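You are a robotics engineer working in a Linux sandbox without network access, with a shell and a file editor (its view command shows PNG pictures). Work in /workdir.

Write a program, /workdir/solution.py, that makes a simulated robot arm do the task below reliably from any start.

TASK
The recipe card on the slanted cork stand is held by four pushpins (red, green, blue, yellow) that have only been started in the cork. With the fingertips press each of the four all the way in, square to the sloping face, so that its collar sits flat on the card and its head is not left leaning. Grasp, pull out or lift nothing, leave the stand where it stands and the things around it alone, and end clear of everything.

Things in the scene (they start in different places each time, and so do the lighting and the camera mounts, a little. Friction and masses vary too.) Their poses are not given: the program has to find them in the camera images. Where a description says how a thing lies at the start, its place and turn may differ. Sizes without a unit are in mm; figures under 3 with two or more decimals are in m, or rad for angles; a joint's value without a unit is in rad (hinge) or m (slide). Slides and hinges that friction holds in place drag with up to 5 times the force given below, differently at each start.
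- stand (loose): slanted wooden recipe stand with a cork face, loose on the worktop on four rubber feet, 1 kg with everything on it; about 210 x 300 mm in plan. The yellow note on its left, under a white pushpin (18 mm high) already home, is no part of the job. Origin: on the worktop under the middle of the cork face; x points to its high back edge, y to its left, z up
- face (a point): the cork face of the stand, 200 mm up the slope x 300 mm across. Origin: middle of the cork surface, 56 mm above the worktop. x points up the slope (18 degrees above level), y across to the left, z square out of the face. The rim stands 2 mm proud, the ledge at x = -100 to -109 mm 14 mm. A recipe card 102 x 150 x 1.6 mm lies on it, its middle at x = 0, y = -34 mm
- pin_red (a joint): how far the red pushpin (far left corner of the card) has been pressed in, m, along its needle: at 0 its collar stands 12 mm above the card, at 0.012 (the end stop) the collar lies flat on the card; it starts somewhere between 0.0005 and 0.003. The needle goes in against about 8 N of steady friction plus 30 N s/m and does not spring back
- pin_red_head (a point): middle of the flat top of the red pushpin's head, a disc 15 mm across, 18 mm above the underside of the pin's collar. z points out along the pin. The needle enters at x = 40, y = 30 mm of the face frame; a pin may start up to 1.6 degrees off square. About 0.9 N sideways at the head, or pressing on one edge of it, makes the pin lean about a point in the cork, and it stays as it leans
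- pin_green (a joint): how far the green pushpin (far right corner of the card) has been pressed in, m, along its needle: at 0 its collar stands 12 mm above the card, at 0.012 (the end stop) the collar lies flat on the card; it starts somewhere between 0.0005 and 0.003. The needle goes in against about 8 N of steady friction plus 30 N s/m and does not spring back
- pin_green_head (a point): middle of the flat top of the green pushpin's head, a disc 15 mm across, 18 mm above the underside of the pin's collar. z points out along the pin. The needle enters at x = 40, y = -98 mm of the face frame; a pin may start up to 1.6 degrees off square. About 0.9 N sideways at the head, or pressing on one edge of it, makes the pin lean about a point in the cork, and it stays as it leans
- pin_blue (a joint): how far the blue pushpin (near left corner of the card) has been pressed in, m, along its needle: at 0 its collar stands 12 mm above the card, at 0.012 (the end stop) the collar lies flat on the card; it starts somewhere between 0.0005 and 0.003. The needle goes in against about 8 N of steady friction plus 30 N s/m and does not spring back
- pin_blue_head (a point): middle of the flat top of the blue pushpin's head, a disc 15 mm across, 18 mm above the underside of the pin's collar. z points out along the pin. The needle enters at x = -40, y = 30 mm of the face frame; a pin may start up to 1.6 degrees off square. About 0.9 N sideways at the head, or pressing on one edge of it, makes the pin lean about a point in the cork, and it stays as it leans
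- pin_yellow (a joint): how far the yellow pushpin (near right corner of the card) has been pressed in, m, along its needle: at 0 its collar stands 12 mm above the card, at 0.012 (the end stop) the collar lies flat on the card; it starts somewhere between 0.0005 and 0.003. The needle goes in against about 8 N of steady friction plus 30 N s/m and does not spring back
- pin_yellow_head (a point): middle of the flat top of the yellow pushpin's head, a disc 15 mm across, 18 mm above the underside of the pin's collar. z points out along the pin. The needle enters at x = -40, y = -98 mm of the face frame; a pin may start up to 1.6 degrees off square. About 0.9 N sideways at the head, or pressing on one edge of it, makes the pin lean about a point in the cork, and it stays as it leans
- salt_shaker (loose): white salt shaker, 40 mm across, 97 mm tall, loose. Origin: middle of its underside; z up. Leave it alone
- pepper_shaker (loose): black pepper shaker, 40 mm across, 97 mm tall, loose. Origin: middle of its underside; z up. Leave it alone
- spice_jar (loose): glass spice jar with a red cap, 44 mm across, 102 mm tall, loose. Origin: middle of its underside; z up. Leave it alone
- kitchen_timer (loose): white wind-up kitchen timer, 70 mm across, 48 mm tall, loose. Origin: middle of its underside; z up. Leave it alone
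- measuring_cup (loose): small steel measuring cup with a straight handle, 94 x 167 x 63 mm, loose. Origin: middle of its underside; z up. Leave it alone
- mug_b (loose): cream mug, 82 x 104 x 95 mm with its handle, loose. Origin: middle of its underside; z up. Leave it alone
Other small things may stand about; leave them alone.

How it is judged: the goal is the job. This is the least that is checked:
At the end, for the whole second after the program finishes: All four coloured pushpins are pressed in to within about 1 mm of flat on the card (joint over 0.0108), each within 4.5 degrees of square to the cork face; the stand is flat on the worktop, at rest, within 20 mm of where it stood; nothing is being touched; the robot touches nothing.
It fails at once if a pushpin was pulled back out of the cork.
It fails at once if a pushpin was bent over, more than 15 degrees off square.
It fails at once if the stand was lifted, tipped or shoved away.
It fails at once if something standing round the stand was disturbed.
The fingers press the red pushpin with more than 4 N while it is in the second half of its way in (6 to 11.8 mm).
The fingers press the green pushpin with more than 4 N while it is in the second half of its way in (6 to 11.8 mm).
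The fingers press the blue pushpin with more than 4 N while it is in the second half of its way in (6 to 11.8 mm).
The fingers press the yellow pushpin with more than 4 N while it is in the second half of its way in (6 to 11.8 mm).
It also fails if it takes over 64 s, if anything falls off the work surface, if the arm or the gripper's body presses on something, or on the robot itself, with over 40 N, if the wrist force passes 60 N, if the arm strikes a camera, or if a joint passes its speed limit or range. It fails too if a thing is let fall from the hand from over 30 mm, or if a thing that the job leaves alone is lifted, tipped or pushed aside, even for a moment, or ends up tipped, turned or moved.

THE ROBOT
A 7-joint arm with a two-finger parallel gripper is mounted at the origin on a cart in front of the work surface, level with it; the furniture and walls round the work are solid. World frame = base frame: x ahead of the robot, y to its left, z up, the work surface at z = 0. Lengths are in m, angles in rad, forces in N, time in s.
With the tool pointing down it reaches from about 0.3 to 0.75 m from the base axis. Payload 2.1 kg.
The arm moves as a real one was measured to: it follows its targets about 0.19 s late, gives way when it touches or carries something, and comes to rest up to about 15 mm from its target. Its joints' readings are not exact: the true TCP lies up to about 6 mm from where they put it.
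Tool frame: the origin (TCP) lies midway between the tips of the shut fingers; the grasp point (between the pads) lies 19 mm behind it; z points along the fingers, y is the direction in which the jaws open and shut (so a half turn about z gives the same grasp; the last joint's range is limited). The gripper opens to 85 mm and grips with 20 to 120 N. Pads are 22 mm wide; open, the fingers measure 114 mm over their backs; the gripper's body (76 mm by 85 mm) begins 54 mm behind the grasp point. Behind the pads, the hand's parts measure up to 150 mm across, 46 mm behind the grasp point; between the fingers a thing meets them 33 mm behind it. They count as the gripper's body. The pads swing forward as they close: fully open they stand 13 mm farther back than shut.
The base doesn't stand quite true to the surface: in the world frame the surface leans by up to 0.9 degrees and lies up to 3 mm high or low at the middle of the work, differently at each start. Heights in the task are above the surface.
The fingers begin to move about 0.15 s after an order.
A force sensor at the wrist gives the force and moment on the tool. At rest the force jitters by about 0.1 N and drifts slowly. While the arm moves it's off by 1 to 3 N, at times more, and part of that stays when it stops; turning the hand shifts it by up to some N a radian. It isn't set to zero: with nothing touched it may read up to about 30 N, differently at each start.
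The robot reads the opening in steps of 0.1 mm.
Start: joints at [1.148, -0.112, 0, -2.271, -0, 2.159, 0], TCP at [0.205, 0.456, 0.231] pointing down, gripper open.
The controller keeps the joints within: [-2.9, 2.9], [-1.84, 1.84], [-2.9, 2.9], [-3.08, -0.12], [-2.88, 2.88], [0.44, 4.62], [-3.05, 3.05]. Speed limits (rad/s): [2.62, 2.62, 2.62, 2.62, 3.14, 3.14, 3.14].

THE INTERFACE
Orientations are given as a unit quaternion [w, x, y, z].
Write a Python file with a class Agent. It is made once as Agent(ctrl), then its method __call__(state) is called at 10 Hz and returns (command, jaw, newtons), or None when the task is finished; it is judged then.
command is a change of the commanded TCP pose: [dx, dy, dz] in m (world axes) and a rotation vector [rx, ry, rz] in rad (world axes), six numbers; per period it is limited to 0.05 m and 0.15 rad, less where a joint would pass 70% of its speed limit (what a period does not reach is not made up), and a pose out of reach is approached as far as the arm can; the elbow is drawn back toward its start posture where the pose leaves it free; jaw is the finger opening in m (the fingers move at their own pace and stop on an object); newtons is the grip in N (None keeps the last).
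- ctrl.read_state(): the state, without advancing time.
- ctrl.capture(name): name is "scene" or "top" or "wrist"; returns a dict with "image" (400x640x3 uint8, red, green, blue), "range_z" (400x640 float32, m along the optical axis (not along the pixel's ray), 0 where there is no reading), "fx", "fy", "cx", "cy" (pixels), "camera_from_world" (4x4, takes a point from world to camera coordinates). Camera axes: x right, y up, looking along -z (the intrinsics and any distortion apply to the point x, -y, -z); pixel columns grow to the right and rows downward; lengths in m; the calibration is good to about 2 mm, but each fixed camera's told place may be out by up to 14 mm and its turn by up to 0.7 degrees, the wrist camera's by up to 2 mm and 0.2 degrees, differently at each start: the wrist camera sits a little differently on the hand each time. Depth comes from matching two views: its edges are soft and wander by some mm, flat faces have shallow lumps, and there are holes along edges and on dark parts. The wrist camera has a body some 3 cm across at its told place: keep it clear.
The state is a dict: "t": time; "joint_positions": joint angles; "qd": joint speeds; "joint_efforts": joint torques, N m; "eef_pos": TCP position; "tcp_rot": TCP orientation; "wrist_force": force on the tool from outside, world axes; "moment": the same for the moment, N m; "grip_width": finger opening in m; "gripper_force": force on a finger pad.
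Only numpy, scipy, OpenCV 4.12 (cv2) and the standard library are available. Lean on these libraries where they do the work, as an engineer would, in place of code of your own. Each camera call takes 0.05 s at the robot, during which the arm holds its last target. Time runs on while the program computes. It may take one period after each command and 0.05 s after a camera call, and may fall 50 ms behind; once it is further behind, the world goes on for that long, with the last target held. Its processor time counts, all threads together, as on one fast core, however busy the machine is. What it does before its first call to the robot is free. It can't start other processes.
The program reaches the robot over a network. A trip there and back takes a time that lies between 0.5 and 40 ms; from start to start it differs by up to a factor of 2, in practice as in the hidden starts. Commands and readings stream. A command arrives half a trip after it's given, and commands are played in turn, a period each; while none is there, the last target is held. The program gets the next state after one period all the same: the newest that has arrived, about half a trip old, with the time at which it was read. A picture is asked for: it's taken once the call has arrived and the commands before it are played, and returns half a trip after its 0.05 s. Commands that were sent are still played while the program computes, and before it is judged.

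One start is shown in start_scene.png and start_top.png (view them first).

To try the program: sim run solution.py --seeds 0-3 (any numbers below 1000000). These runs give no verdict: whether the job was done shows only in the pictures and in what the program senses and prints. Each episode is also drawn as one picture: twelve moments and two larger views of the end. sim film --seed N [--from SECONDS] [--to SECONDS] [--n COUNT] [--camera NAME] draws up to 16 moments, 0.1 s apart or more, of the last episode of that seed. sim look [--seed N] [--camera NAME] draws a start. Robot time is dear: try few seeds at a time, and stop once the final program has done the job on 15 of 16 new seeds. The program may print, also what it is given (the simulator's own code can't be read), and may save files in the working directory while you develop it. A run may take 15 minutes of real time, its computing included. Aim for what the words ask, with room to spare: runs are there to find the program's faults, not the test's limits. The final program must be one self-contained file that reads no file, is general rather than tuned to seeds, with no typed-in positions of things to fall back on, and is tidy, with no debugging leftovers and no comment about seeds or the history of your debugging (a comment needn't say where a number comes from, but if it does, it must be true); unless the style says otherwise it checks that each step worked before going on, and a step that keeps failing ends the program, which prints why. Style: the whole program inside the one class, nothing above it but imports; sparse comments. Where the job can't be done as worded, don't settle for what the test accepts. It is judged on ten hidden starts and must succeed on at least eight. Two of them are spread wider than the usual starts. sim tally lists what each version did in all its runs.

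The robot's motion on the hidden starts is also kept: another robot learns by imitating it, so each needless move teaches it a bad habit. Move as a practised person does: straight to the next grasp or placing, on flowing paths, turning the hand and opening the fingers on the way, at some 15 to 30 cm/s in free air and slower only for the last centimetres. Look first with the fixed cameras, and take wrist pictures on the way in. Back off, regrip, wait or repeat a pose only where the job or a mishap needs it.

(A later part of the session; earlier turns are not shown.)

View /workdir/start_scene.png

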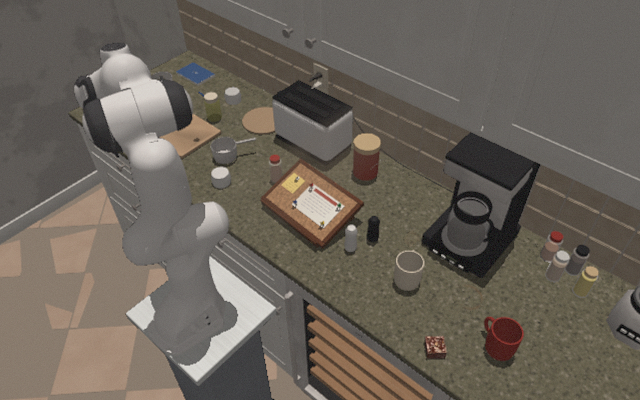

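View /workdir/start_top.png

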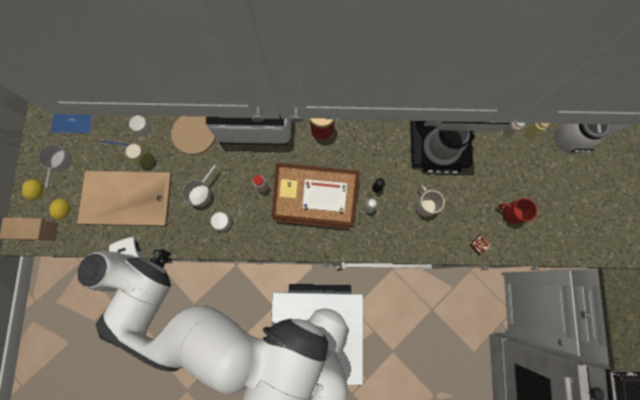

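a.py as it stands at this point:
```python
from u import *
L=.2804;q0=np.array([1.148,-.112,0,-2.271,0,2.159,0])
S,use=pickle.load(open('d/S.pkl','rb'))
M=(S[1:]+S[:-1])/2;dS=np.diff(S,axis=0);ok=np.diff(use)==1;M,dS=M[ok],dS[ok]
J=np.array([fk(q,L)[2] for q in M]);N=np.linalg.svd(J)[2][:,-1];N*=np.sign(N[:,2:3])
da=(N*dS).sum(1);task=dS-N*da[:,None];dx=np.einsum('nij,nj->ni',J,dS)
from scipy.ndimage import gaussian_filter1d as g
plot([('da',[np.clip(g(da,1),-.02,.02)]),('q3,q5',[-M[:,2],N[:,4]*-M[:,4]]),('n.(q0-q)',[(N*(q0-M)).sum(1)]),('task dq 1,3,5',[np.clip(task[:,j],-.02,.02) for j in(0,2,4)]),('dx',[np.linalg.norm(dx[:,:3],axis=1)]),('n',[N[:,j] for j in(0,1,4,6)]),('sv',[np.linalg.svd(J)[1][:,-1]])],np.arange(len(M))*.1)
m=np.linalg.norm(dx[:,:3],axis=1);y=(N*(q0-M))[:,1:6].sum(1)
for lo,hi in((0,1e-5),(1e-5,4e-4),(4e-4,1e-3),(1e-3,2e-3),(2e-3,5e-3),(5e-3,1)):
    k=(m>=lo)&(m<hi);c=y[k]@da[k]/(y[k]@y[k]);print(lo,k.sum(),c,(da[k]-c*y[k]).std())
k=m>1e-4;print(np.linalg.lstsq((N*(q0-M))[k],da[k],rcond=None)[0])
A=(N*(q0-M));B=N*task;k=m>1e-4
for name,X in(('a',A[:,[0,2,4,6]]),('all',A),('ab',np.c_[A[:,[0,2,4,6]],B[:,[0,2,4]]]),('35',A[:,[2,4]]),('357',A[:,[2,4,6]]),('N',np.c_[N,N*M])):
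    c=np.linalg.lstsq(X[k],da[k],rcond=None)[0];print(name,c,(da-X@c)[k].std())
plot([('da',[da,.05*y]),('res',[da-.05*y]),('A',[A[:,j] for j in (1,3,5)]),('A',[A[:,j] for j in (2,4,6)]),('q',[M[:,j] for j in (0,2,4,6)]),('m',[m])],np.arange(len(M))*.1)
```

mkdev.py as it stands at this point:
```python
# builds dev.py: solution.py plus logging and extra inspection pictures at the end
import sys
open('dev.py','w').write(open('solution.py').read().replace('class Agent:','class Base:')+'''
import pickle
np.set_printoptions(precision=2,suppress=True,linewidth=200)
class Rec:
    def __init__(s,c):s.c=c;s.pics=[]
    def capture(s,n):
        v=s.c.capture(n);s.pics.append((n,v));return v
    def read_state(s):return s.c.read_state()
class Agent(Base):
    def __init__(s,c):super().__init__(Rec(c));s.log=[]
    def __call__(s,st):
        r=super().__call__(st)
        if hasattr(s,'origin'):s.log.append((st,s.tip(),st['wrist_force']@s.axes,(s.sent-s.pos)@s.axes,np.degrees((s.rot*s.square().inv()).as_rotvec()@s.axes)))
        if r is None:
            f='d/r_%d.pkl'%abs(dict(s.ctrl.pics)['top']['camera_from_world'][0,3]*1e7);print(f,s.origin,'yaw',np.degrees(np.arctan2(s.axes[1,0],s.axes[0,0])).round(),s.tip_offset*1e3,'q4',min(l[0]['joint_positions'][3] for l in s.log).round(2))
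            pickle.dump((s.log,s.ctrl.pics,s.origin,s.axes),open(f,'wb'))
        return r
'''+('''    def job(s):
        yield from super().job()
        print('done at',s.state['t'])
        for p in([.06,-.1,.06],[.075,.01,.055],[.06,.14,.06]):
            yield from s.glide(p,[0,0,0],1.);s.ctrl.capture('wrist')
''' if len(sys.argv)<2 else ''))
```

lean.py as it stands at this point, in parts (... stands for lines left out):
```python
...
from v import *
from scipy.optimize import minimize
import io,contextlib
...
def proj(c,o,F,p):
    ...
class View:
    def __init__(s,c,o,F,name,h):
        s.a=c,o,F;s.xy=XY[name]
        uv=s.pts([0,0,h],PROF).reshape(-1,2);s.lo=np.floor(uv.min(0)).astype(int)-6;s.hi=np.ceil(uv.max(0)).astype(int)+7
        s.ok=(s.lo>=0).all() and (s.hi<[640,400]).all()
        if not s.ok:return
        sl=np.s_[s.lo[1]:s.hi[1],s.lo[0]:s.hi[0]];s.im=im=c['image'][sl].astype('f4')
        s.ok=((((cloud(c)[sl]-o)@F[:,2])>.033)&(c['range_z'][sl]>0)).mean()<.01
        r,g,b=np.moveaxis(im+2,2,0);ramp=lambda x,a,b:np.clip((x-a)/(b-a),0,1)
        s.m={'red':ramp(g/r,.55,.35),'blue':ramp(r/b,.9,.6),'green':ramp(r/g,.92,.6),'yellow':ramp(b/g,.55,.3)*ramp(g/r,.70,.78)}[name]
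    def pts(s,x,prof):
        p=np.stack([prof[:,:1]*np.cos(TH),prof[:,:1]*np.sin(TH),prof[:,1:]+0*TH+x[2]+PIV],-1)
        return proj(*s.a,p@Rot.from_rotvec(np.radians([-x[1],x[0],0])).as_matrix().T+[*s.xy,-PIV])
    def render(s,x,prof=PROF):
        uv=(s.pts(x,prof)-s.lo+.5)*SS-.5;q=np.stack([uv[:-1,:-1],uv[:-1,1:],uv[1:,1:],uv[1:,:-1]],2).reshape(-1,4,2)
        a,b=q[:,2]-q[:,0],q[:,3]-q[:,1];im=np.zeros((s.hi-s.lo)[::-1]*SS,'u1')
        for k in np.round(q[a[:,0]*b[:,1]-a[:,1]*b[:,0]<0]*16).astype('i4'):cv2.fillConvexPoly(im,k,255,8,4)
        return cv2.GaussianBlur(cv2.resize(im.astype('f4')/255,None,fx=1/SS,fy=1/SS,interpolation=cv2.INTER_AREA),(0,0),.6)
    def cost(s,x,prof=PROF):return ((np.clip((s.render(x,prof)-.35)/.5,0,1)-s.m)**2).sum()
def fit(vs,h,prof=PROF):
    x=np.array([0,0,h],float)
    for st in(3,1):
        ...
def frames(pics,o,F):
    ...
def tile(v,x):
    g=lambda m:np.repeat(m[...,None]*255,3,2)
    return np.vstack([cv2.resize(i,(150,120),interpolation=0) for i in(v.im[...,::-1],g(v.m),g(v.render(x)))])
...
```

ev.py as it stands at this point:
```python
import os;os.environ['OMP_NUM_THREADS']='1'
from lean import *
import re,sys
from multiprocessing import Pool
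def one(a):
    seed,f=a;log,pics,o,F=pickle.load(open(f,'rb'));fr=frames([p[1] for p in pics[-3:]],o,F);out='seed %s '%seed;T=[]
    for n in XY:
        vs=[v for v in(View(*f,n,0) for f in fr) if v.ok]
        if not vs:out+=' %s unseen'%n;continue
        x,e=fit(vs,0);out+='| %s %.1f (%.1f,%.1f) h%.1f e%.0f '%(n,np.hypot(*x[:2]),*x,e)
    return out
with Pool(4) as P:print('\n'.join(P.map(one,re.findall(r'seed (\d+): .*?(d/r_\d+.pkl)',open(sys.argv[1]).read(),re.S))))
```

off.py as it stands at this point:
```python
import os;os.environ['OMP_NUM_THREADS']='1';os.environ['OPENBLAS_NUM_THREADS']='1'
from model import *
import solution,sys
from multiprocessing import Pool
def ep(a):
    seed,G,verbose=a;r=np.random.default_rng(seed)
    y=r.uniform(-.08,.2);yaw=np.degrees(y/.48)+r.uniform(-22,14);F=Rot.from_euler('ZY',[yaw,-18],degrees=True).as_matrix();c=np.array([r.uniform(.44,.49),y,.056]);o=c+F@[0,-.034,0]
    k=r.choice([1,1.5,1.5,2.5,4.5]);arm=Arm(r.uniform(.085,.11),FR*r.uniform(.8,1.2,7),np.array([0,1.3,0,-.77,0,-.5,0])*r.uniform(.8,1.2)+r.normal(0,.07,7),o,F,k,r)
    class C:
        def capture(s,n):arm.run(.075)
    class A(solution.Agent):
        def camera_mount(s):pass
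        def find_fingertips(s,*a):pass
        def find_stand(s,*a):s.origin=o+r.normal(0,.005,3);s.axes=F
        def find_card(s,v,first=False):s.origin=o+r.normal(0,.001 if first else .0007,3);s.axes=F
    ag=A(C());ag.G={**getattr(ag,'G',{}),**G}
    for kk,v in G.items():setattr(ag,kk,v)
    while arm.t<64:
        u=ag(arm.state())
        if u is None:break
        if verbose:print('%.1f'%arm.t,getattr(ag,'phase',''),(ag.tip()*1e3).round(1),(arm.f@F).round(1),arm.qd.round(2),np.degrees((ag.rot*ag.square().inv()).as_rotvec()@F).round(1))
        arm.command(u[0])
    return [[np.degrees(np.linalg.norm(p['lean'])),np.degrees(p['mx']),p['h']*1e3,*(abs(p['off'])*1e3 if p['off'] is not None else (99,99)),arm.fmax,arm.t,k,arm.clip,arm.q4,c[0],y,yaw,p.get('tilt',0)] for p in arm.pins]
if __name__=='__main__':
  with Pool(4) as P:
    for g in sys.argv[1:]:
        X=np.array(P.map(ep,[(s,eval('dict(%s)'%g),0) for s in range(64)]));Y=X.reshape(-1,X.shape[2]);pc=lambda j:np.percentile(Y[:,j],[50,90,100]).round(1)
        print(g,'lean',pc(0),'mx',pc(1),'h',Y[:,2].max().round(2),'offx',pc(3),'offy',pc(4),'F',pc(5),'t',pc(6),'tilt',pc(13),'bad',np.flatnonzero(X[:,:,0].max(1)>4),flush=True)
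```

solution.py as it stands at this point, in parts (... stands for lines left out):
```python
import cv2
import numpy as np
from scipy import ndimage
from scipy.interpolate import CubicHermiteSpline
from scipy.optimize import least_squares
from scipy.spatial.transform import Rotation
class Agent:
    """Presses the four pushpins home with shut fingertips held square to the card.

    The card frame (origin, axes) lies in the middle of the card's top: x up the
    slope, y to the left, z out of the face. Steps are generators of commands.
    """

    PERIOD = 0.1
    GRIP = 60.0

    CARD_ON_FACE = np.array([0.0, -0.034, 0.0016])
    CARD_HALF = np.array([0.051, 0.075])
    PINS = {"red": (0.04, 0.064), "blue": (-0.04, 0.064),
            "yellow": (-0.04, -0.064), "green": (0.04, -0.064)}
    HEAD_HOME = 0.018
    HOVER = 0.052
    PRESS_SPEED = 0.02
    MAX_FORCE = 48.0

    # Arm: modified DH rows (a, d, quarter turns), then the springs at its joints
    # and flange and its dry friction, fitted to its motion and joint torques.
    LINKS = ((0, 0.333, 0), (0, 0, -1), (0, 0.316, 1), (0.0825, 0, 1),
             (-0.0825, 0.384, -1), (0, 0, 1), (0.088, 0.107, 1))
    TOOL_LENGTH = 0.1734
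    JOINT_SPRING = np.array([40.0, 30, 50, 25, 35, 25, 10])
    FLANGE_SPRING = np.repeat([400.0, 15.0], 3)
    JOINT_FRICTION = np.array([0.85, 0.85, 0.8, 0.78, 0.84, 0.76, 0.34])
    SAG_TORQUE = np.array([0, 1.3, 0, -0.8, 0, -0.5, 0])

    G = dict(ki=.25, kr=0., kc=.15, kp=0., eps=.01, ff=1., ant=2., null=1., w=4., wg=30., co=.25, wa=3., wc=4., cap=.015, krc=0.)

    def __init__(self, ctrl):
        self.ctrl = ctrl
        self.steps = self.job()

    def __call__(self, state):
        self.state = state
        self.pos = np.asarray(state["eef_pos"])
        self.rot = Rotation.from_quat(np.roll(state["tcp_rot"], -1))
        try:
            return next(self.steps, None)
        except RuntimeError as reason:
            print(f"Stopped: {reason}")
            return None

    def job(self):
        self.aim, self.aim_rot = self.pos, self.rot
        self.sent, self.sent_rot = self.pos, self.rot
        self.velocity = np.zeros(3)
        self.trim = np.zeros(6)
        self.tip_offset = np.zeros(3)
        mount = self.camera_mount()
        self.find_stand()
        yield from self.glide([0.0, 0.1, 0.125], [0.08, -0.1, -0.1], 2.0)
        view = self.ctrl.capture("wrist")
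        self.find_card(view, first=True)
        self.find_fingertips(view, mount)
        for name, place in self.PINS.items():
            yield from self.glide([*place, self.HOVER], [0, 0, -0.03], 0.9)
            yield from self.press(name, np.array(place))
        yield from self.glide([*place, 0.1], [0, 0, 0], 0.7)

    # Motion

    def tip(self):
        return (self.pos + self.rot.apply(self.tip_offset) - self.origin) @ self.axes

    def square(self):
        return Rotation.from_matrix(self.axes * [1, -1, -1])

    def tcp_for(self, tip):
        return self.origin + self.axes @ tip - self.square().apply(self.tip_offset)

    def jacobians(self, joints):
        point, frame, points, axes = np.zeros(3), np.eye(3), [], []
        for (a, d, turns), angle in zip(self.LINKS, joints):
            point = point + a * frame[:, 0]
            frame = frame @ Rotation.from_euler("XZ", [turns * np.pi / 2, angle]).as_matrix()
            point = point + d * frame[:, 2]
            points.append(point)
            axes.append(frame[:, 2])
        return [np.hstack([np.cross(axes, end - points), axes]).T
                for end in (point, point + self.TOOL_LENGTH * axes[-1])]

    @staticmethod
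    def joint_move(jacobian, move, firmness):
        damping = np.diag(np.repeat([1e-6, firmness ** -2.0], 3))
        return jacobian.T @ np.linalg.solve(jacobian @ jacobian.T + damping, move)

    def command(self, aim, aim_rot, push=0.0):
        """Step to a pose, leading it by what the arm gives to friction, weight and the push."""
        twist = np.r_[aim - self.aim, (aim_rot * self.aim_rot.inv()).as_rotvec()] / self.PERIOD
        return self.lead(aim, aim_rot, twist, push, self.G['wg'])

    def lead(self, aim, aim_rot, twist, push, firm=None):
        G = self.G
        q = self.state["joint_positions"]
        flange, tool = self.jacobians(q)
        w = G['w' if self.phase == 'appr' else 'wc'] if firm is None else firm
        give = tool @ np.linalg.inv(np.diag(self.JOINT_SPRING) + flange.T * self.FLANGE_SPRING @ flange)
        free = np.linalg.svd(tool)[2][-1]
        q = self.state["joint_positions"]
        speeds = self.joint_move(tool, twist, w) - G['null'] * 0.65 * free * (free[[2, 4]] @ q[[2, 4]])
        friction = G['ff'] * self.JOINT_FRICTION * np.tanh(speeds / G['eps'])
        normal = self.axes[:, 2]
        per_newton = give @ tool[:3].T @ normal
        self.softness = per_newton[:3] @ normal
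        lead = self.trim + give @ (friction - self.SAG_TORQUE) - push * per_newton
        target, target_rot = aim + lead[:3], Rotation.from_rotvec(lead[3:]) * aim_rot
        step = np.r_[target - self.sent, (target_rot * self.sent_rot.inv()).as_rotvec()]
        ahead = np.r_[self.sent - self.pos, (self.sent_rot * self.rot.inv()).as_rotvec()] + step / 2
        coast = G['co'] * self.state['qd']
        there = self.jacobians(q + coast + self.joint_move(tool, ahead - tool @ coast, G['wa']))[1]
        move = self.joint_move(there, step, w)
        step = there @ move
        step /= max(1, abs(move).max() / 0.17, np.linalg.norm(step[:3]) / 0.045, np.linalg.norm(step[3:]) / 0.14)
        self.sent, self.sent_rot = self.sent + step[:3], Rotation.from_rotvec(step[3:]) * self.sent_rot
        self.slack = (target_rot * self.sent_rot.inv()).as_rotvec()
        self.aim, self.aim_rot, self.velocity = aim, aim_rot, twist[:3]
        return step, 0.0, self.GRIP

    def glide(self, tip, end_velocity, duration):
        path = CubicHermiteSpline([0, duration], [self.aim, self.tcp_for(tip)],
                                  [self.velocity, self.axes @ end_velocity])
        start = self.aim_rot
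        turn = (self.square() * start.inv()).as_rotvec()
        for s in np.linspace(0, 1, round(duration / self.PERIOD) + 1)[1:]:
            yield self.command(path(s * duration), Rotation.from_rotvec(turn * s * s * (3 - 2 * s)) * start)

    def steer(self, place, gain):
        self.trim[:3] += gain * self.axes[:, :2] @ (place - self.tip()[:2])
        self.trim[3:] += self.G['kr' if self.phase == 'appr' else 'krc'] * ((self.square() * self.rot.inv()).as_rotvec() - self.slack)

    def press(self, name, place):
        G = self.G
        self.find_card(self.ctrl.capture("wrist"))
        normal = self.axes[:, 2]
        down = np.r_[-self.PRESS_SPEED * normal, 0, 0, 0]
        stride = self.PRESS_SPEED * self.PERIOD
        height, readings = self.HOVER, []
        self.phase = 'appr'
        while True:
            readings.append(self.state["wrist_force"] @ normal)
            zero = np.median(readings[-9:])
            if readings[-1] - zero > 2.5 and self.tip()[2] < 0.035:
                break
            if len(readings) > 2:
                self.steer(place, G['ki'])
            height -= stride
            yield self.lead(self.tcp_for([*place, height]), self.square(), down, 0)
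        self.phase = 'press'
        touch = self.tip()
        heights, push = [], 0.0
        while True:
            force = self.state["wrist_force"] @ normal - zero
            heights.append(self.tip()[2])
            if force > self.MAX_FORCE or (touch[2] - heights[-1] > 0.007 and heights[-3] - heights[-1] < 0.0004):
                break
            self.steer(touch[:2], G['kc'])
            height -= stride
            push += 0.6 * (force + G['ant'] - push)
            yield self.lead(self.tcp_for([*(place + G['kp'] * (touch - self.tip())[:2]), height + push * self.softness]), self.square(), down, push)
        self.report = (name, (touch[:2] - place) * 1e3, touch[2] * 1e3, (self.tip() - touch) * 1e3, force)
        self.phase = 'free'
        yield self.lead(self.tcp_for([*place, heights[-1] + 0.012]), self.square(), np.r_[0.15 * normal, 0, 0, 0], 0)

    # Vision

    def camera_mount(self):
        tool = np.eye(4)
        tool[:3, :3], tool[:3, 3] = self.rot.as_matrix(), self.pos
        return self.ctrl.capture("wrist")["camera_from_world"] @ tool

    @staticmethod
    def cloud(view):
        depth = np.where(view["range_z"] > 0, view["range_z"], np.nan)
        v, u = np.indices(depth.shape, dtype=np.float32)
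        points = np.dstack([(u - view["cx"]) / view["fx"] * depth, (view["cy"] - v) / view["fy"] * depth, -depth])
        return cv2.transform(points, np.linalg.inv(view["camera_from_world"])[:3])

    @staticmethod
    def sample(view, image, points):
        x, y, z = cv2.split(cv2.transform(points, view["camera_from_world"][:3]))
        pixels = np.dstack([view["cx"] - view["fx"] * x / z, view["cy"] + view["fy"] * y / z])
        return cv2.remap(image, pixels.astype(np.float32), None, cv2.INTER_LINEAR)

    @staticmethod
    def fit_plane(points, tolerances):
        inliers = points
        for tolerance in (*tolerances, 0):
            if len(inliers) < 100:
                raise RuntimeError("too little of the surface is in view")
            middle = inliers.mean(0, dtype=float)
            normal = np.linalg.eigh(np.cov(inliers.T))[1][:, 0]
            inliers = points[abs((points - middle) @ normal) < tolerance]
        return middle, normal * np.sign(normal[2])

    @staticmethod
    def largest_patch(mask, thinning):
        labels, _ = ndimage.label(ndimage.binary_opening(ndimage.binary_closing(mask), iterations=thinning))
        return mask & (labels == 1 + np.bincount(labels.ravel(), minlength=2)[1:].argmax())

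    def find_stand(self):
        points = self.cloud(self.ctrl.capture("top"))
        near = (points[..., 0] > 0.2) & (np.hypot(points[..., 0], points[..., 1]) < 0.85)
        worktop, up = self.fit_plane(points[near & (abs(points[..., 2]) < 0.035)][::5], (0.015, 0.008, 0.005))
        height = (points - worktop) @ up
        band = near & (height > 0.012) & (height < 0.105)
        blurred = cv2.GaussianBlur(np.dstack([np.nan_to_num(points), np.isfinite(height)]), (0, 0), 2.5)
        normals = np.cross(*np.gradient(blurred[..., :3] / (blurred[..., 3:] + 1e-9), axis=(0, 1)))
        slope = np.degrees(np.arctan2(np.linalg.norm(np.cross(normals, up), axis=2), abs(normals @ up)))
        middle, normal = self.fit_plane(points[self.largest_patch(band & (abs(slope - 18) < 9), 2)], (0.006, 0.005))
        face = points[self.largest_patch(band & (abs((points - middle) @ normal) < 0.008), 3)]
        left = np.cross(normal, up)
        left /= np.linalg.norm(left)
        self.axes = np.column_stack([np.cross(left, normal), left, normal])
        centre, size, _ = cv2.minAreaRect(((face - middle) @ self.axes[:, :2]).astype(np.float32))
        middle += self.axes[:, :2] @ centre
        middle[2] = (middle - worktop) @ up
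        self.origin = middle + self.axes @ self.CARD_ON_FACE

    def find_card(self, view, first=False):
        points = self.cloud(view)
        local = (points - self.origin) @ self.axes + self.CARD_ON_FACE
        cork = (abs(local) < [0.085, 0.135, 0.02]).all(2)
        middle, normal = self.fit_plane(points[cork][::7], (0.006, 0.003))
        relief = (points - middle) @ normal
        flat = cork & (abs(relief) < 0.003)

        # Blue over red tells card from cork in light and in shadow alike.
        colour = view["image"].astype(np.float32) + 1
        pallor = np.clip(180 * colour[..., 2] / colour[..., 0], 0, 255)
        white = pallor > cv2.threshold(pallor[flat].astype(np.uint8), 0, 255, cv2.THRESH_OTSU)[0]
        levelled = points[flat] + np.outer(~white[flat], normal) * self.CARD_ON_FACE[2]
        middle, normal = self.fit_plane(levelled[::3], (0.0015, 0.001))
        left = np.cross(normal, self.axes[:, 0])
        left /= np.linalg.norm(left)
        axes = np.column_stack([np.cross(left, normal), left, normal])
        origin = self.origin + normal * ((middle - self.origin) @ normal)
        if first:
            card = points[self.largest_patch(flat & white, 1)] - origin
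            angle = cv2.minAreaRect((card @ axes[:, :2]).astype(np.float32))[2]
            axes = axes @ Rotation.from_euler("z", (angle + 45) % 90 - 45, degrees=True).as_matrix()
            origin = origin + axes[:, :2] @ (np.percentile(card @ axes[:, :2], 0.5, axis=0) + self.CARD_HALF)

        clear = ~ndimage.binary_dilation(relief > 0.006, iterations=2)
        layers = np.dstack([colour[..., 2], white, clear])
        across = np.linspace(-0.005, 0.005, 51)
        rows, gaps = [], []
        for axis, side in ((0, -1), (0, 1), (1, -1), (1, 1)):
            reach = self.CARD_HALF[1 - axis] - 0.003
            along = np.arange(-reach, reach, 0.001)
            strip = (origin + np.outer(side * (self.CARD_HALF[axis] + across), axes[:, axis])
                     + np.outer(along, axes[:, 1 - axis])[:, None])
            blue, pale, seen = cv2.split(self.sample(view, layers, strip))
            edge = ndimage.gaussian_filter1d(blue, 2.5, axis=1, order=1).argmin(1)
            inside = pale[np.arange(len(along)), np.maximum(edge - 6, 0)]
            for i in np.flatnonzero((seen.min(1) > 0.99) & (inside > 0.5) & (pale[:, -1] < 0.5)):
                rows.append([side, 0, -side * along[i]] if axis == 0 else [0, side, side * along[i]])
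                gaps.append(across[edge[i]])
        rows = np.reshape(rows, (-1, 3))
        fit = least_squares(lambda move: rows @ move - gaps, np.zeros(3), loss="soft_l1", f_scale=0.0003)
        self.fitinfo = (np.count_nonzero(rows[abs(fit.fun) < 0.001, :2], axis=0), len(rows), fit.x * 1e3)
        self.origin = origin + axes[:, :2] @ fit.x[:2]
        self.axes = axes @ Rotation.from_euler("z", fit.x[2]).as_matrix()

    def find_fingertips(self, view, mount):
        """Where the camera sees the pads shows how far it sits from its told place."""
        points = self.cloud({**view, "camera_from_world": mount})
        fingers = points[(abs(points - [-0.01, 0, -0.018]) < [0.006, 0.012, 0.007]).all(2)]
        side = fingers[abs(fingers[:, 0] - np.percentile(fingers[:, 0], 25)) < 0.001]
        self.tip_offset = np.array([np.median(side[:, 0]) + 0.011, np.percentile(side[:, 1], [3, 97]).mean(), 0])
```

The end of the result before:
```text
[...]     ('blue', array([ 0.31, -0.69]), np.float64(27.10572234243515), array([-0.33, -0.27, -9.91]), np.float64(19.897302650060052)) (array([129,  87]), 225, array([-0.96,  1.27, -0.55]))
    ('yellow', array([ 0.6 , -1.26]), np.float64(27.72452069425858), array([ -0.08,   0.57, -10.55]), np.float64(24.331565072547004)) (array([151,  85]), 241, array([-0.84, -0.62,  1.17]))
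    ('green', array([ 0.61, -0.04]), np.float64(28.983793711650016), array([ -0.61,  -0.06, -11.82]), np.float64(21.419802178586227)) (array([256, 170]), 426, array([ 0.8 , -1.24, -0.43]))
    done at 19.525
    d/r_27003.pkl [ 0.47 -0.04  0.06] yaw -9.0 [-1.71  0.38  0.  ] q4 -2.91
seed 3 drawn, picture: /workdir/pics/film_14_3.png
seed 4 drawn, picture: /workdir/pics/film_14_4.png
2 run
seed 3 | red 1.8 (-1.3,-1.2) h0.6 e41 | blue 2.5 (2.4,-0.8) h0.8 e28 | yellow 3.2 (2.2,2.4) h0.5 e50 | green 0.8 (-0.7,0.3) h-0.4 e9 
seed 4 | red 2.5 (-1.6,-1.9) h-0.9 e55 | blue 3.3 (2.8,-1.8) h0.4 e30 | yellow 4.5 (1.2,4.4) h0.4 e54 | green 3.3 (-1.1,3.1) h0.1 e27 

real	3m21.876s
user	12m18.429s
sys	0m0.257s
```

```bash
cd /workdir; cat > a.py <<'E'
from lean import *
rows=[]
for f in('d/r_27003.pkl','d/r_291147.pkl'):
    log,pics,o,F=pickle.load(open(f,'rb'));fr=frames([p[1] for p in pics[-3:]],o,F);T=[]
    for a in fr:card(*a,False)
    for n in XY:
        vs=[v for v in(View(*f,n,0) for f in fr) if v.ok];print(n,[fit([v],0)[0].round(1) for v in vs]);T+=[tile(v,[0,0,0]) for v in vs]
    rows.append(np.hstack(T+[T[0]*0]*(12-len(T))))
cv2.imwrite('o.png',np.vstack(rows).astype('u1'))
E
python3 a.py
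```

View /workdir/o.png

```text
thr 0.685 tiltdiff [0.0521 0.0493] [(138, np.float64(0.0)), (137, np.float64(0.01)), (92, np.float64(-0.0)), (69, np.float64(0.01))]
thr 0.625 tiltdiff [0.0246 0.0545] [(133, np.float64(-0.0)), (135, np.float64(0.0)), (86, np.float64(0.0)), (97, np.float64(0.0))]
thr 0.665 tiltdiff [0.0639 0.0774] [(115, np.float64(0.01)), (134, np.float64(0.01)), (97, np.float64(-0.01))]
red [array([-4.4, -4.1,  1.1]), array([-1.7, -2.4,  0. ]), array([-1.6,  2.8,  0.6])]
blue [array([ 2.9, -3.5,  0.8]), array([ 3.3, -1.4,  1. ]), array([2.8, 2.5, 1.5])]
yellow [array([ 0.8,  2.5, -0.6]), array([1.5, 6.1, 1.1])]
green [array([-3.2,  1.5,  1.8]), array([-1.6,  3.8,  0.3])]
thr 0.61 tiltdiff [0.0262 0.0649] [(138, np.float64(0.2)), (136, np.float64(0.2)), (93, np.float64(0.2)), (66, np.float64(0.2))]
thr 0.6 tiltdiff [0.0154 0.0533] [(133, np.float64(0.2)), (133, np.float64(0.0)), (87, np.float64(0.2)), (91, np.float64(0.2))]
thr 0.61 tiltdiff [0.0441 0.0629] [(108, np.float64(0.19)), (132, np.float64(0.01)), (97, np.float64(-0.01))]
red [array([-1. , -1.5,  0.7]), array([-0.5, -0.1, -0.2]), array([-1.6,  0.9,  1.4])]
blue [array([ 2.3, -0.4,  0.7]), array([ 3.2, -2.7,  2.6]), array([2.3, 4.2, 2.3])]
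yellow [array([ 0.6,  1.3, -0.5]), array([3. , 4.9, 1.2])]
green [array([-2. ,  0.6, -0.3]), array([ 0.4,  1.5, -0. ])]
```

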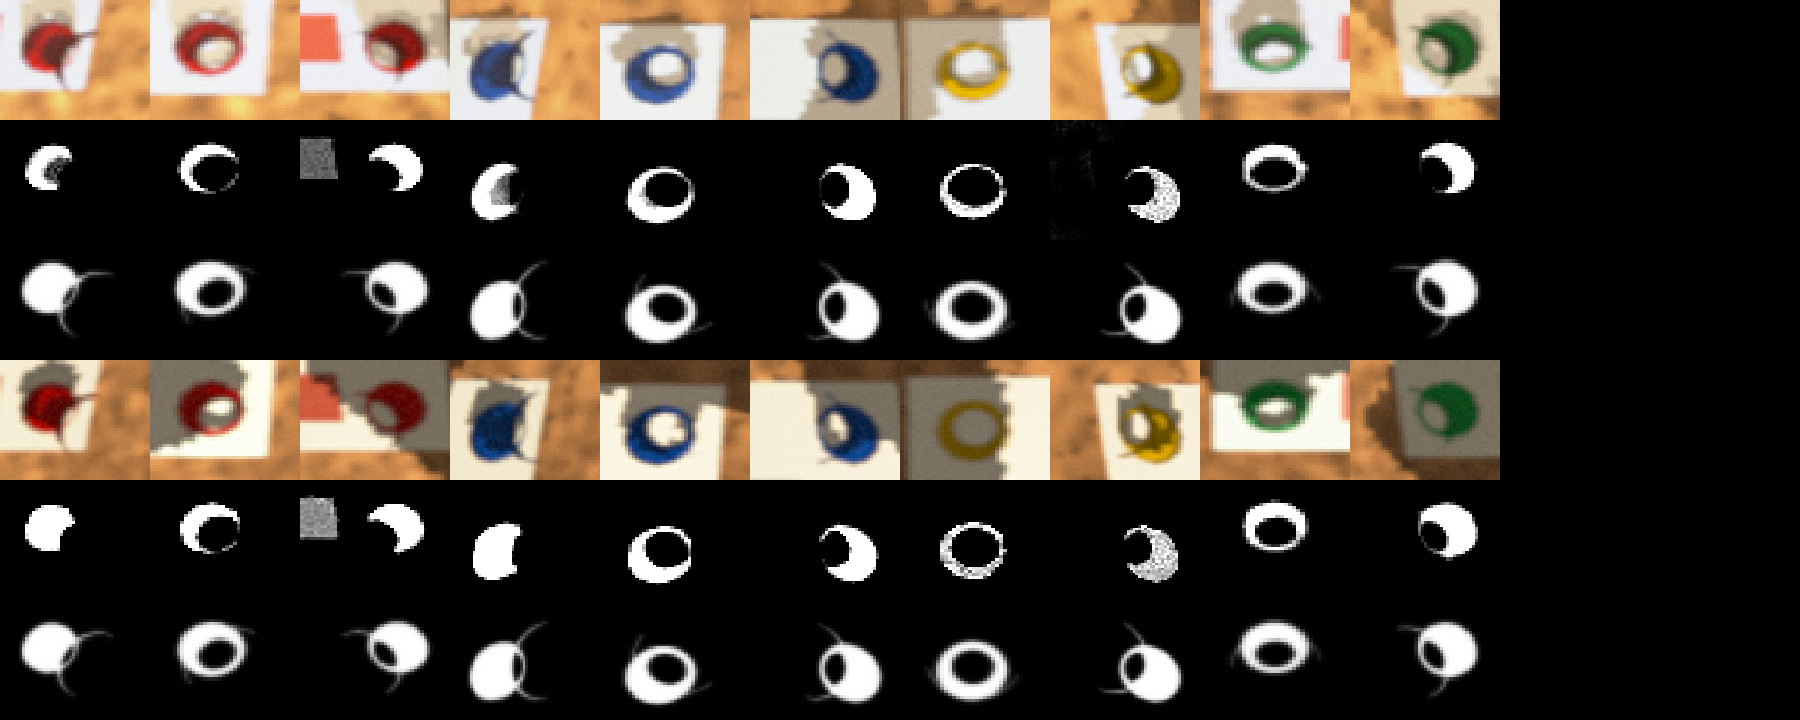

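```bash
cd /workdir; python3 - <<'E'
s=open('lean.py').read()
a=s.index("        r,g,b=np.moveaxis");b=s.index("    def pts")
s=s[:a]+'''        v,u=np.mgrid[sl];T=np.linalg.inv(c['camera_from_world']);d=np.dstack([(u-c['cx'])/c['fx'],(c['cy']-v)/c['fy'],-1+0*u])@T[:3,:3].T@F;e=(T[:3,3]-o)@F;g=(e-d*(e[2]/d[...,2:]))*1e3
        s.w=(abs(g[...,0])<49.7)&(abs(g[...,1])<73.7)&~((abs(g[...,1])<54)&(g[...,0]>28))
        px=im[s.w];sat=1-px.min(1)/(px.max(1)+1);W=px[sat<np.percentile(sat,50)];W=(W/np.linalg.norm(W,axis=1)[:,None]).mean(0);W/=np.linalg.norm(W)
        P=px[sat>=np.percentile(sat,95)].mean(0);P=P-W*(P@W);s.m=im@P/(P@P)*s.w
'''+s[b:]
a=s.index("    def render");b=s.index("def fit")
s=s[:a]+'''    def render(s,x,prof=PROF):
        uv=(s.pts(x,prof)-s.lo+.5)*SS-.5;q=np.stack([uv[:-1,:-1],uv[:-1,1:],uv[1:,1:],uv[1:,:-1]],2).reshape(-1,4,2)
        t=np.diff(prof,axis=0);t/=np.linalg.norm(t,axis=1)[:,None];N=np.stack([t[:,1:]*np.cos(TH[1:]),t[:,1:]*np.sin(TH[1:]),-t[:,:1]+0*TH[1:],1+0*t[:,:1]*TH[1:]],-1).reshape(-1,4)
        a,b=q[:,2]-q[:,0],q[:,3]-q[:,1];im=np.zeros((*(s.hi-s.lo)[::-1]*SS,4),'f4');fr=a[:,0]*b[:,1]-a[:,1]*b[:,0]<0
        for k,n in zip(np.round(q[fr]*16).astype('i4'),N[fr].tolist()):cv2.fillConvexPoly(im,k,n,8,4)
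        A=cv2.GaussianBlur(cv2.resize(im,None,fx=1/SS,fy=1/SS,interpolation=cv2.INTER_AREA),(0,0),.6)
        return A@np.linalg.lstsq(A[s.w],s.m[s.w],rcond=None)[0]*s.w
    def cost(s,x,prof=PROF):return ((s.render(x,prof)-s.m)**2).sum()
'''+s[b:]
s=s.replace("TH=np","import os\nif os.path.exists('d/prof.npy'):PROF=np.load('d/prof.npy')\nTH=np",1).replace("m[...,None]*255","np.clip(m,0,1)[...,None]*255")
open('lean.py','w').write(s)
E
cat > b.py <<'E'
import os;os.environ['OMP_NUM_THREADS']='1'
from lean import *
A=[]
for f in('d/r_27003.pkl','d/r_291147.pkl'):
    log,pics,o,F=pickle.load(open(f,'rb'));fr=frames([p[1] for p in pics[-3:]],o,F)
    A+=[[v for v in(View(*f,n,0) for f in fr) if v.ok] for n in XY]
P=PROF.copy();X=[np.zeros(3)]*len(A)
for it in range(2):
    c=lambda P:sum(v.cost([*x[:2],0],P) for vs,x in zip(A,X) for v in vs)
    best=c(P)
    for st in(.3,.3,.15):
        for i in range(8):
            for j in(0,1):
                for sg in(1,-1):
                    Q=P.copy();Q[i,j]+=sg*st*(1+j)
                    if (i,j)!=(0,1) and (np.diff(Q[:,1])>.1).all() and (e:=c(Q))<best:best,P=e,Q;break
    X=[fit(vs,0,P)[0] for vs in A];print(best,P.T,np.round(X,1))
np.save('d/prof.npy',P)
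E
python3 b.py; python3 a.py | grep -v thr
```

```text
493.8637 [[ 6.    5.85  4.2   3.6   4.1   6.    7.2   7.5 ]
 [ 0.    1.5   4.2   7.1  11.1  15.6  16.5  17.6 ]] [[-0.8 -1.2  0.3]
 [ 3.2 -2.3  0.7]
 [ 0.4  3.   0.3]
 [-0.9  1.6  0.5]
 [-1.  -0.9  1. ]
 [ 2.6 -1.2  0.9]
 [ 2.   1.5  0.4]
 [-0.5  1.5  0.4]]
432.54434 [[ 5.7   5.85  4.35  3.75  4.1   5.85  7.2   7.5 ]
 [ 0.    1.8   4.2   6.8  11.1  15.9  16.5  17.6 ]] [[-1.  -1.4 -0.3]
 [ 3.2 -1.9  0.2]
 [ 0.6  3.3 -0.1]
 [-0.9  1.5 -0.2]
 [-1.1 -0.8  0.2]
 [ 2.4 -1.   0.4]
 [ 2.   1.6 -0.2]
 [-0.7  1.5 -0.3]]
red [array([-0.3,  1. , -0.7]), array([ 0.3, -0.4, -1.2]), array([-1.2, -0.2,  0.1])]
blue [array([ 3.2, -0.8, -0.5]), array([ 3.7, -1. , -0. ]), array([ 1.7, -4.4, -0.5])]
yellow [array([1.3, 2.2, 0.9]), array([1.6, 5.8, 0.6])]
green [array([-4.7,  0.7,  2.5]), array([-0.7,  0.4, -0.4])]
red [array([ 2.6,  2.6, -0.6]), array([-1.2,  0.5, -0.3]), array([-2.3,  2.7,  1.8])]
blue [array([ 2.6, -0.6,  0.2]), array([ 1.8, -0.6,  0.2]), array([ 2.7, -1.9,  0.2])]
yellow [array([3.4, 0.6, 5.9]), array([ 3. ,  0. , -0.6])]
green [array([-1.9,  0.9,  0.1]), array([-0.1,  2.5,  0.2])]
```

```bash
cd /workdir; python3 - <<'E'
s=open('solution.py').read()
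head=s[:s.index("    G = dict")].replace("HOVER = 0.052","HOVER = 0.049").replace("PRESS_SPEED = 0.02","PRESS_SPEED = 0.016\n    TRAVEL_SPEED = 0.21").replace("MAX_FORCE = 48.0","MAX_FORCE = 49.0").replace("    GRIP = 60.0\n","    GRIP = 60.0\n    PAD_HALF_WIDTH = 0.011\n").replace("""    # and flange and its dry friction, fitted to its motion and joint torques.""","""    # and flange, its dry friction, its sag and the rate at which its elbow is
    # drawn back, all estimated from its motion and joint torques.""").replace("-0.5, 0])\n","-0.5, 0])\n    ELBOW_RATE = 0.65\n")
vis=s[s.index("    # Vision"):]
mid='''    def __init__(self, ctrl):
        self.ctrl = ctrl
        self.velocity = np.zeros(3)
        self.trim = np.zeros(3)
        self.tip_offset = np.zeros(3)
        self.steps = self.job()

    def __call__(self, state):
        self.state = state
        self.pos = np.asarray(state["eef_pos"])
        self.rot = Rotation.from_quat(np.roll(state["tcp_rot"], -1))
        try:
            return next(self.steps, None)
        except RuntimeError as reason:
            print(f"Stopped: {reason}")
            return None

    # The job

    def job(self):
        self.aim = self.sent = self.pos
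        self.aim_rot = self.sent_rot = self.rot
        self.look(self.find_stand, "top", "scene", "top")
        mount = self.camera_mount()
        yield from self.glide([0, 0.1, 0.125], [0.08, -0.1, -0.1])
        try:
            view = self.look(self.find_card, "wrist", search=True)
        except RuntimeError:
            yield from self.glide([0.05, 0.03, 0.125], [0, 0, 0])
            view = self.look(self.find_card, "wrist", "wrist", search=True)
        if self.state["grip_width"] > 0.003:
            raise RuntimeError("the fingers did not shut")
        self.find_fingertips(view, mount)

        for name, place in self.PINS.items():
            for _ in range(2):
                yield from self.glide([*place, self.HOVER], [0, 0, -0.03])
                self.look(self.find_card, "wrist", "wrist", "wrist")
                seated, upright = yield from self.press_pin(np.array(place))
                if seated:
                    break
            if not (seated and upright):
                break
        yield from self.glide([*place, 0.1], [0, 0, 0])
        if not (seated and upright):
            raise RuntimeError(f"the {name} pin {'is left leaning' if seated else 'would not go home'}")
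        print("All four pins are home.")

    def press_pin(self, place):
        seated = upright = False
        if (yield from self.touch(place)):
            seated = yield from self.drive_home(place)
            upright = seated and (yield from self.straighten(place))
        # Unload in one step: a slow release lets the arm creep sideways and drag the head.
        yield self.along_pin(place, self.tip()[2] + 0.012, 0.15)
        return seated, upright

    def touch(self, place):
        """Sink onto the head, centring on the way, and note where it was met."""
        self.level, readings, before = self.HOVER, [], self.tip()
        for step in range(60):
            tip = self.tip()
            readings.append(self.force())
            self.force_zero = np.median(readings[-9:])
            if self.force() - self.force_zero > 2.5 and tip[2] < self.HEAD_HOME + 0.015:
                self.contact = (before + tip) / 2
                return True
            if tip[2] < self.HEAD_HOME - 0.007 or self.force() - readings[0] > 12:
                break
            if step >= 2:
                self.steer(place, 0.25)
            astray = step < 25 and tip[2] < self.HOVER - 0.008 and np.linalg.norm(place - tip[:2]) > 0.0025
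            self.level -= self.PRESS_SPEED * self.PERIOD * (0.4 if astray else 1)
            before = tip
            yield self.along_pin(place, self.level, -self.PRESS_SPEED)
        return False

    def drive_home(self, place):
        """Press until the pin stops dead, well in, under more force than it took to slide."""
        heights, sliding, self.push = [self.contact[2]] * 2, [], 0.0
        for _ in range(70):
            height, force = self.tip()[2], self.force() - self.force_zero
            travel = self.contact[2] - height
            if travel > 0.002 and heights[-1] - height > 0.0005:
                sliding.append(force)
            deep = travel > 0.008 or height < self.HEAD_HOME + 0.002
            stopped = deep and heights[-2] - height < 0.0004
            if stopped and force > min(np.median(sliding or [15.0]) + 3, self.MAX_FORCE):
                return True
            if force > self.MAX_FORCE + (4 if deep else 0) or height < self.HEAD_HOME - 0.008:
                break
            heights.append(height)
            self.steer(self.contact[:2], 0.15)
            self.level -= self.PRESS_SPEED * self.PERIOD
            self.push += 0.6 * (force + 1.5 - self.push)
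            yield self.along_pin(place, self.level + self.push * self.softness, -self.PRESS_SPEED, self.push)
        return False

    def straighten(self, place):
        """The head follows the fingertips: if they have drifted, draw it back before letting go."""
        drift = self.tip()[:2] - self.contact[:2]
        if np.linalg.norm(drift) > 0.0012:
            back = -drift / np.linalg.norm(drift)
            height = self.level + self.push * self.softness
            for pull in np.arange(0.002, 0.014, 0.0006):
                yield self.along_pin(place + pull * back, height, -self.PRESS_SPEED, self.push)
                drift = self.tip()[:2] - self.contact[:2]
                if -drift @ back < 0.0008:
                    break
        return np.linalg.norm(drift) < 0.0025

    # Motion

    def tip(self):
        return (self.pos + self.rot.apply(self.tip_offset) - self.origin) @ self.axes

    def force(self):
        return self.state["wrist_force"] @ self.axes[:, 2]

    def square(self):
        return Rotation.from_matrix(self.axes * [1, -1, -1])

    def tcp_for(self, tip):
        return self.origin + self.axes @ tip - self.square().apply(self.tip_offset)

    def steer(self, place, gain):
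        self.trim += gain * self.axes[:, :2] @ (place - self.tip()[:2])

    def glide(self, tip, end_velocity):
        goal, start_rot = self.tcp_for(tip), self.aim_rot
        count = max(9, round(np.linalg.norm(goal - self.aim) / self.TRAVEL_SPEED / self.PERIOD))
        duration = count * self.PERIOD
        path = CubicHermiteSpline([0, duration], [self.aim, goal], [self.velocity, self.axes @ end_velocity])
        turn = (self.square() * start_rot.inv()).as_rotvec()
        for s in np.arange(1, count + 1) / count:
            pos, rot = path(s * duration), Rotation.from_rotvec(turn * s * s * (3 - 2 * s)) * start_rot
            twist = self.gap(pos, rot, self.aim, self.aim_rot) / self.PERIOD
            yield self.command(pos, rot, twist, push=0.0, firmness=30.0)

    def along_pin(self, place, height, speed, push=0.0):
        twist = np.r_[speed * self.axes[:, 2], 0, 0, 0]
        return self.command(self.tcp_for([*place, height]), self.square(), twist, push, firmness=4.0)

    def command(self, pos, rot, twist, push, firmness):
        """Step to a pose, leading it by what the arm gives to friction, sag and the push."""
        joints = np.asarray(self.state["joint_positions"])
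        flange, tool = self.jacobians(joints)
        give = tool @ np.linalg.inv(np.diag(self.JOINT_SPRING) + flange.T * self.FLANGE_SPRING @ flange)
        elbow = np.linalg.svd(tool)[2][-1]
        speeds = self.joint_move(tool, twist, firmness) - self.ELBOW_RATE * elbow * (elbow[[2, 4]] @ joints[[2, 4]])
        friction = self.JOINT_FRICTION * np.tanh(speeds / 0.01)
        per_newton = give @ tool[:3].T @ self.axes[:, 2]
        self.softness = per_newton[:3] @ self.axes[:, 2]
        lead = give @ (friction - self.SAG_TORQUE) - push * per_newton
        step = self.gap(pos + self.trim + lead[:3], Rotation.from_rotvec(lead[3:]) * rot, self.sent, self.sent_rot)

        # Close to the base the arm is nearly singular: put off turns that would make its joints race.
        coast = 0.25 * np.asarray(self.state["qd"])
        ahead = self.gap(self.sent, self.sent_rot, self.pos, self.rot) + step / 2 - tool @ coast
        _, at_target = self.jacobians(joints + coast + self.joint_move(tool, ahead, 3.0))
        move = self.joint_move(at_target, step, firmness)
        step = at_target @ move
        step /= max(1, abs(move).max() / 0.17, np.linalg.norm(step[:3]) / 0.045, np.linalg.norm(step[3:]) / 0.14)

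        self.sent, self.sent_rot = self.sent + step[:3], Rotation.from_rotvec(step[3:]) * self.sent_rot
        self.aim, self.aim_rot, self.velocity = pos, rot, twist[:3]
        return step, 0.0, self.GRIP

    def jacobians(self, joints):
        """Of the flange and of the TCP."""
        point, frame, points, axes = np.zeros(3), np.eye(3), [], []
        for (a, d, turns), angle in zip(self.LINKS, joints):
            point = point + a * frame[:, 0]
            frame = frame @ Rotation.from_euler("XZ", [turns * np.pi / 2, angle]).as_matrix()
            point = point + d * frame[:, 2]
            points.append(point)
            axes.append(frame[:, 2])
        return [np.hstack([np.cross(axes, end - points), axes]).T
                for end in (point, point + self.TOOL_LENGTH * axes[-1])]

    @staticmethod
    def joint_move(jacobian, move, firmness):
        """Least joint motion that keeps the position exactly and the turn only so firmly."""
        damping = np.diag(np.repeat([1e-6, firmness ** -2], 3))
        return jacobian.T @ np.linalg.solve(jacobian @ jacobian.T + damping, move)

    @staticmethod
    def gap(pos, rot, from_pos, from_rot):
        return np.r_[pos - from_pos, (rot * from_rot.inv()).as_rotvec()]

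'''
vis=vis.replace("    def camera_mount",'''    def look(self, finder, *cameras, **options):
        """Try a picture from each camera in turn and return the one that served."""
        for camera in cameras:
            view = self.ctrl.capture(camera)
            try:
                finder(view, **options)
                return view
            except RuntimeError as reason:
                failure = reason
        raise failure

    def camera_mount''').replace('''def find_stand(self):
        points = self.cloud(self.ctrl.capture("top"))''','''def find_stand(self, view):
        """Rough card frame, from the largest surface that slopes as the face does."""
        points = self.cloud(view)''').replace("        middle += self.axes","""        if not np.allclose(sorted(size), [0.21, 0.3], atol=0.04):
            raise RuntimeError("no sloping face of the stand's size is in view")
        middle += self.axes""").replace("def find_card(self, view, first=False):\n",'def find_card(self, view, search=False):\n        """Fine card frame: its plane from depth, its place and turn from its outline."""\n').replace("        if first:\n            card = points[self.largest_patch(flat & white, 1)] - origin\n","""        if search:
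            card = points[self.largest_patch(flat & white, 1)] - origin
            if len(card) < 2000:
                raise RuntimeError("the card is not in view")
""").replace("""        layers = np.dstack([colour[..., 2], white, clear])
""","""        self.fit_outline(view, np.dstack([colour[..., 2], white, clear]), origin, axes)

    def fit_outline(self, view, layers, origin, axes):
""")
a=vis.index("        fit = least_squares");b=vis.index("        self.origin = origin + axes[:, :2] @ fit")
vis=vis[:a]+'''        if np.count_nonzero(rows[:, :2], axis=0).min() < 25:
            raise RuntimeError("too little of the card's outline is in view")
        fit = least_squares(lambda move: rows @ move - gaps, np.zeros(3), loss="soft_l1", f_scale=0.0003)
        if np.median(abs(fit.fun)) > 0.001:
            raise RuntimeError("the outline in view is not the card's")
'''+vis[b:]
vis=vis.replace("        side = fingers[","""        if len(fingers) < 100:
            raise RuntimeError("the wrist camera does not see the fingertips")
        side = fingers[""").replace("        self.tip_offset = np.array([np.median(side[:, 0]) + 0.011, np.percentile(side[:, 1], [3, 97]).mean(), 0])","        self.tip_offset[:2] = np.median(side[:, 0]) + self.PAD_HALF_WIDTH, np.percentile(side[:, 1], [3, 97]).mean()")
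open('solution.py','w').write(head+mid+vis)

s=open('off.py').read().replace("first=False","search=False").replace("if first else","if search else").replace("    ag=A(C());","    solution.print=lambda m:m.startswith('All') or print(seed,m)\n    ag=A(C());");open('off.py','w').write(s)
s=open('mkdev.py').read().replace("        return r\n","""        return r
    def straighten(s,p):
        t=s.state['t'];d=(s.tip()-s.contact)*1e3;f=s.force()-s.force_zero
        r=yield from super().straighten(p)
        print('t%.1f off'%t,(s.contact[:2]-p)*1e3,'z %.1f'%(s.tip()[2]*1e3),'moved',d,'F %.0f'%f,'tilt',s.log[-1][4][:2],('STRAIGHTENED %.1fs %s'%(s.state['t']-t,(s.tip()-s.contact)*1e3)) if s.state['t']>t else '')
        return r
""");open('mkdev.py','w').write(s)
s=open('ev.py').read().replace("x,e=fit(vs,0);","x,e=fit(vs,0);T.append([*x[:2],*np.sign(XY[n])]);").replace("    return out","    T=np.array(T);return out+' || descaled '+str(np.linalg.norm(T[:,:2]-T[:,2:]*(T[:,:2]*T[:,2:]).mean(),axis=1).round(1))");open('ev.py','w').write(s)
E
sed -i 's/2.5,4.5\]/2.5,5]/' off.py; python3 off.py ""; python3 mkdev.py;  sim run dev.py --seeds 5-8 | tee o.txt; python3 ev.py o.txt
```

```text
 lean [ 0.9  1.6 12.4] mx [ 1.3  2.5 12.4] h 0.0 offx [0.6 1.5 3.9] offy [0.7 2.  3.6] F [31.6 56.  57.8] t [21.5 34.  37.7] tilt [0.4 1.1 2.8] bad [32 35 48]
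seed 5: stopped at 21.89 s: the program stopped with an error, or used up its computing time (21.89 s, 0.06 s of it while the program computed)
  peaks (forces smoothed over 0.04 s; joint_speed as a share of its limit): {'wrist_N': 24.04, 'joint_speed': 0.31}
  printed:
    Traceback (most recent call last):
      File "/workdir/dev.py", line 373, in __call__
        r=super().__call__(st)
      File "/workdir/dev.py", line 54, in __call__
        return next(self.steps, None)
      File "/workdir/dev.py", line 388, in job
        yield from s.glide(p,[0,0,0],1.);s.ctrl.capture('wrist')
                   ~~~~~~~^^^^^^^^^^^^^^
    TypeError: Base.glide() takes 3 positional arguments but 4 were given
    t7.0 off [ 0.16 -0.01] z 17.1 moved [ -0.09   0.1  -10.65] F 20 tilt [ 0.02 -0.36] 
    t11.6 off [-0.07  1.99] z 17.2 moved [ -0.09   0.06 -10.35] F 20 tilt [ 0.57 -0.06] 
    t16.2 off [ 0.37 -0.43] z 17.2 moved [ -0.53   0.21 -12.44] F 23 tilt [-1.26 -0.32] 
    t20.9 off [ 0.37 -0.1 ] z 17.3 moved [ -0.12   0.05 -12.54] F 20 tilt [-0.29 -0.34] 
    All four pins are home.
    done at 21.8833
seed 6: stopped at 23.22 s: the program stopped with an error, or used up its computing time (23.22 s, 0.05 s of it while the program computed)
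  peaks (forces smoothed over 0.04 s; joint_speed as a share of its limit): {'wrist_N': 22.25, 'joint_speed': 0.35}
  printed:
    Traceback (most recent call last):
      File "/workdir/dev.py", line 373, in __call__
        r=super().__call__(st)
      File "/workdir/dev.py", line 54, in __call__
        return next(self.steps, None)
      File "/workdir/dev.py", line 388, in job
        yield from s.glide(p,[0,0,0],1.);s.ctrl.capture('wrist')
                   ~~~~~~~^^^^^^^^^^^^^^
    TypeError: Base.glide() takes 3 positional arguments but 4 were given
    t7.7 off [0.53 0.04] z 14.8 moved [ -0.96   0.08 -11.94] F 20 tilt [-0.1 -0.2] 
    t12.5 off [0.24 1.57] z 15.0 moved [ -0.2    0.26 -10.66] F 20 tilt [ 0.33 -0.3 ] 
    t17.2 off [ 0.21 -0.34] z 14.9 moved [ -0.04   0.42 -11.89] F 22 tilt [-0.49 -0.29] 
    t22.2 off [ 0.18 -0.91] z 14.9 moved [ -0.28   0.27 -11.48] F 19 tilt [-0.08 -0.32] 
    All four pins are home.
    done at 23.2083
seed 7: stopped at 21.62 s: the program stopped with an error, or used up its computing time (21.62 s, 0.05 s of it while the program computed)
  peaks (forces smoothed over 0.04 s; joint_speed as a share of its limit): {'wrist_N': 21.16, 'joint_speed': 0.28}
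  printed:
    Traceback (most recent call last):
      File "/workdir/dev.py", line 373, in __call__
        r=super().__call__(st)
      File "/workdir/dev.py", line 54, in __call__
        return next(self.steps, None)
      File "/workdir/dev.py", line 388, in job
        yield from s.glide(p,[0,0,0],1.);s.ctrl.capture('wrist')
                   ~~~~~~~^^^^^^^^^^^^^^
    TypeError: Base.glide() takes 3 positional arguments but 4 were given
    t6.6 off [ 0.13 -0.28] z 16.6 moved [  0.09  -0.01 -11.09] F 16 tilt [ 0.   -0.09] 
    t11.2 off [-0.09  0.29] z 16.5 moved [  0.12  -0.22 -11.61] F 20 tilt [ 0.26 -0.06] 
    t15.8 off [ 0.52 -0.14] z 16.6 moved [ -0.11   0.11 -12.01] F 19 tilt [0.34 0.26] 
    t20.6 off [ 0.25 -0.16] z 16.5 moved [  0.02   0.24 -11.53] F 20 tilt [ 0.02 -0.37] 
    All four pins are home.
    done at 21.6083
seed 8: stopped at 21.54 s: the program stopped with an error, or used up its computing time (21.54 s, 0.08 s of it while the program computed)
  peaks (forces smoothed over 0.04 s; joint_speed as a share of its limit): {'wrist_N': 21.06, 'joint_speed': 0.4}
  printed:
    Traceback (most recent call last):
      File "/workdir/dev.py", line 373, in __call__
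        r=super().__call__(st)
      File "/workdir/dev.py", line 54, in __call__
        return next(self.steps, None)
      File "/workdir/dev.py", line 388, in job
        yield from s.glide(p,[0,0,0],1.);s.ctrl.capture('wrist')
                   ~~~~~~~^^^^^^^^^^^^^^
    TypeError: Base.glide() takes 3 positional arguments but 4 were given
    t6.7 off [ 0.62 -0.27] z 16.3 moved [ -0.31   0.01 -10.8 ] F 20 tilt [-0.32 -0.36] 
    t11.1 off [0.37 0.57] z 16.3 moved [ -0.46   0.01 -10.89] F 19 tilt [ 0.26 -0.25] 
    t15.8 off [-0.12 -0.46] z 16.3 moved [  0.81   0.51 -12.48] F 19 tilt [-0.78  0.23] 
    t20.5 off [-0.08 -1.01] z 16.3 moved [  0.1    0.09 -11.65] F 19 tilt [-0.35 -0.33] 
    All four pins are home.
    done at 21.5333
seed 5 drawn, picture: /workdir/pics/film_18_5.png
seed 6 drawn, picture: /workdir/pics/film_18_6.png
seed 7 drawn, picture: /workdir/pics/film_18_7.png
seed 8 drawn, picture: /workdir/pics/film_18_8.png
4 run
```

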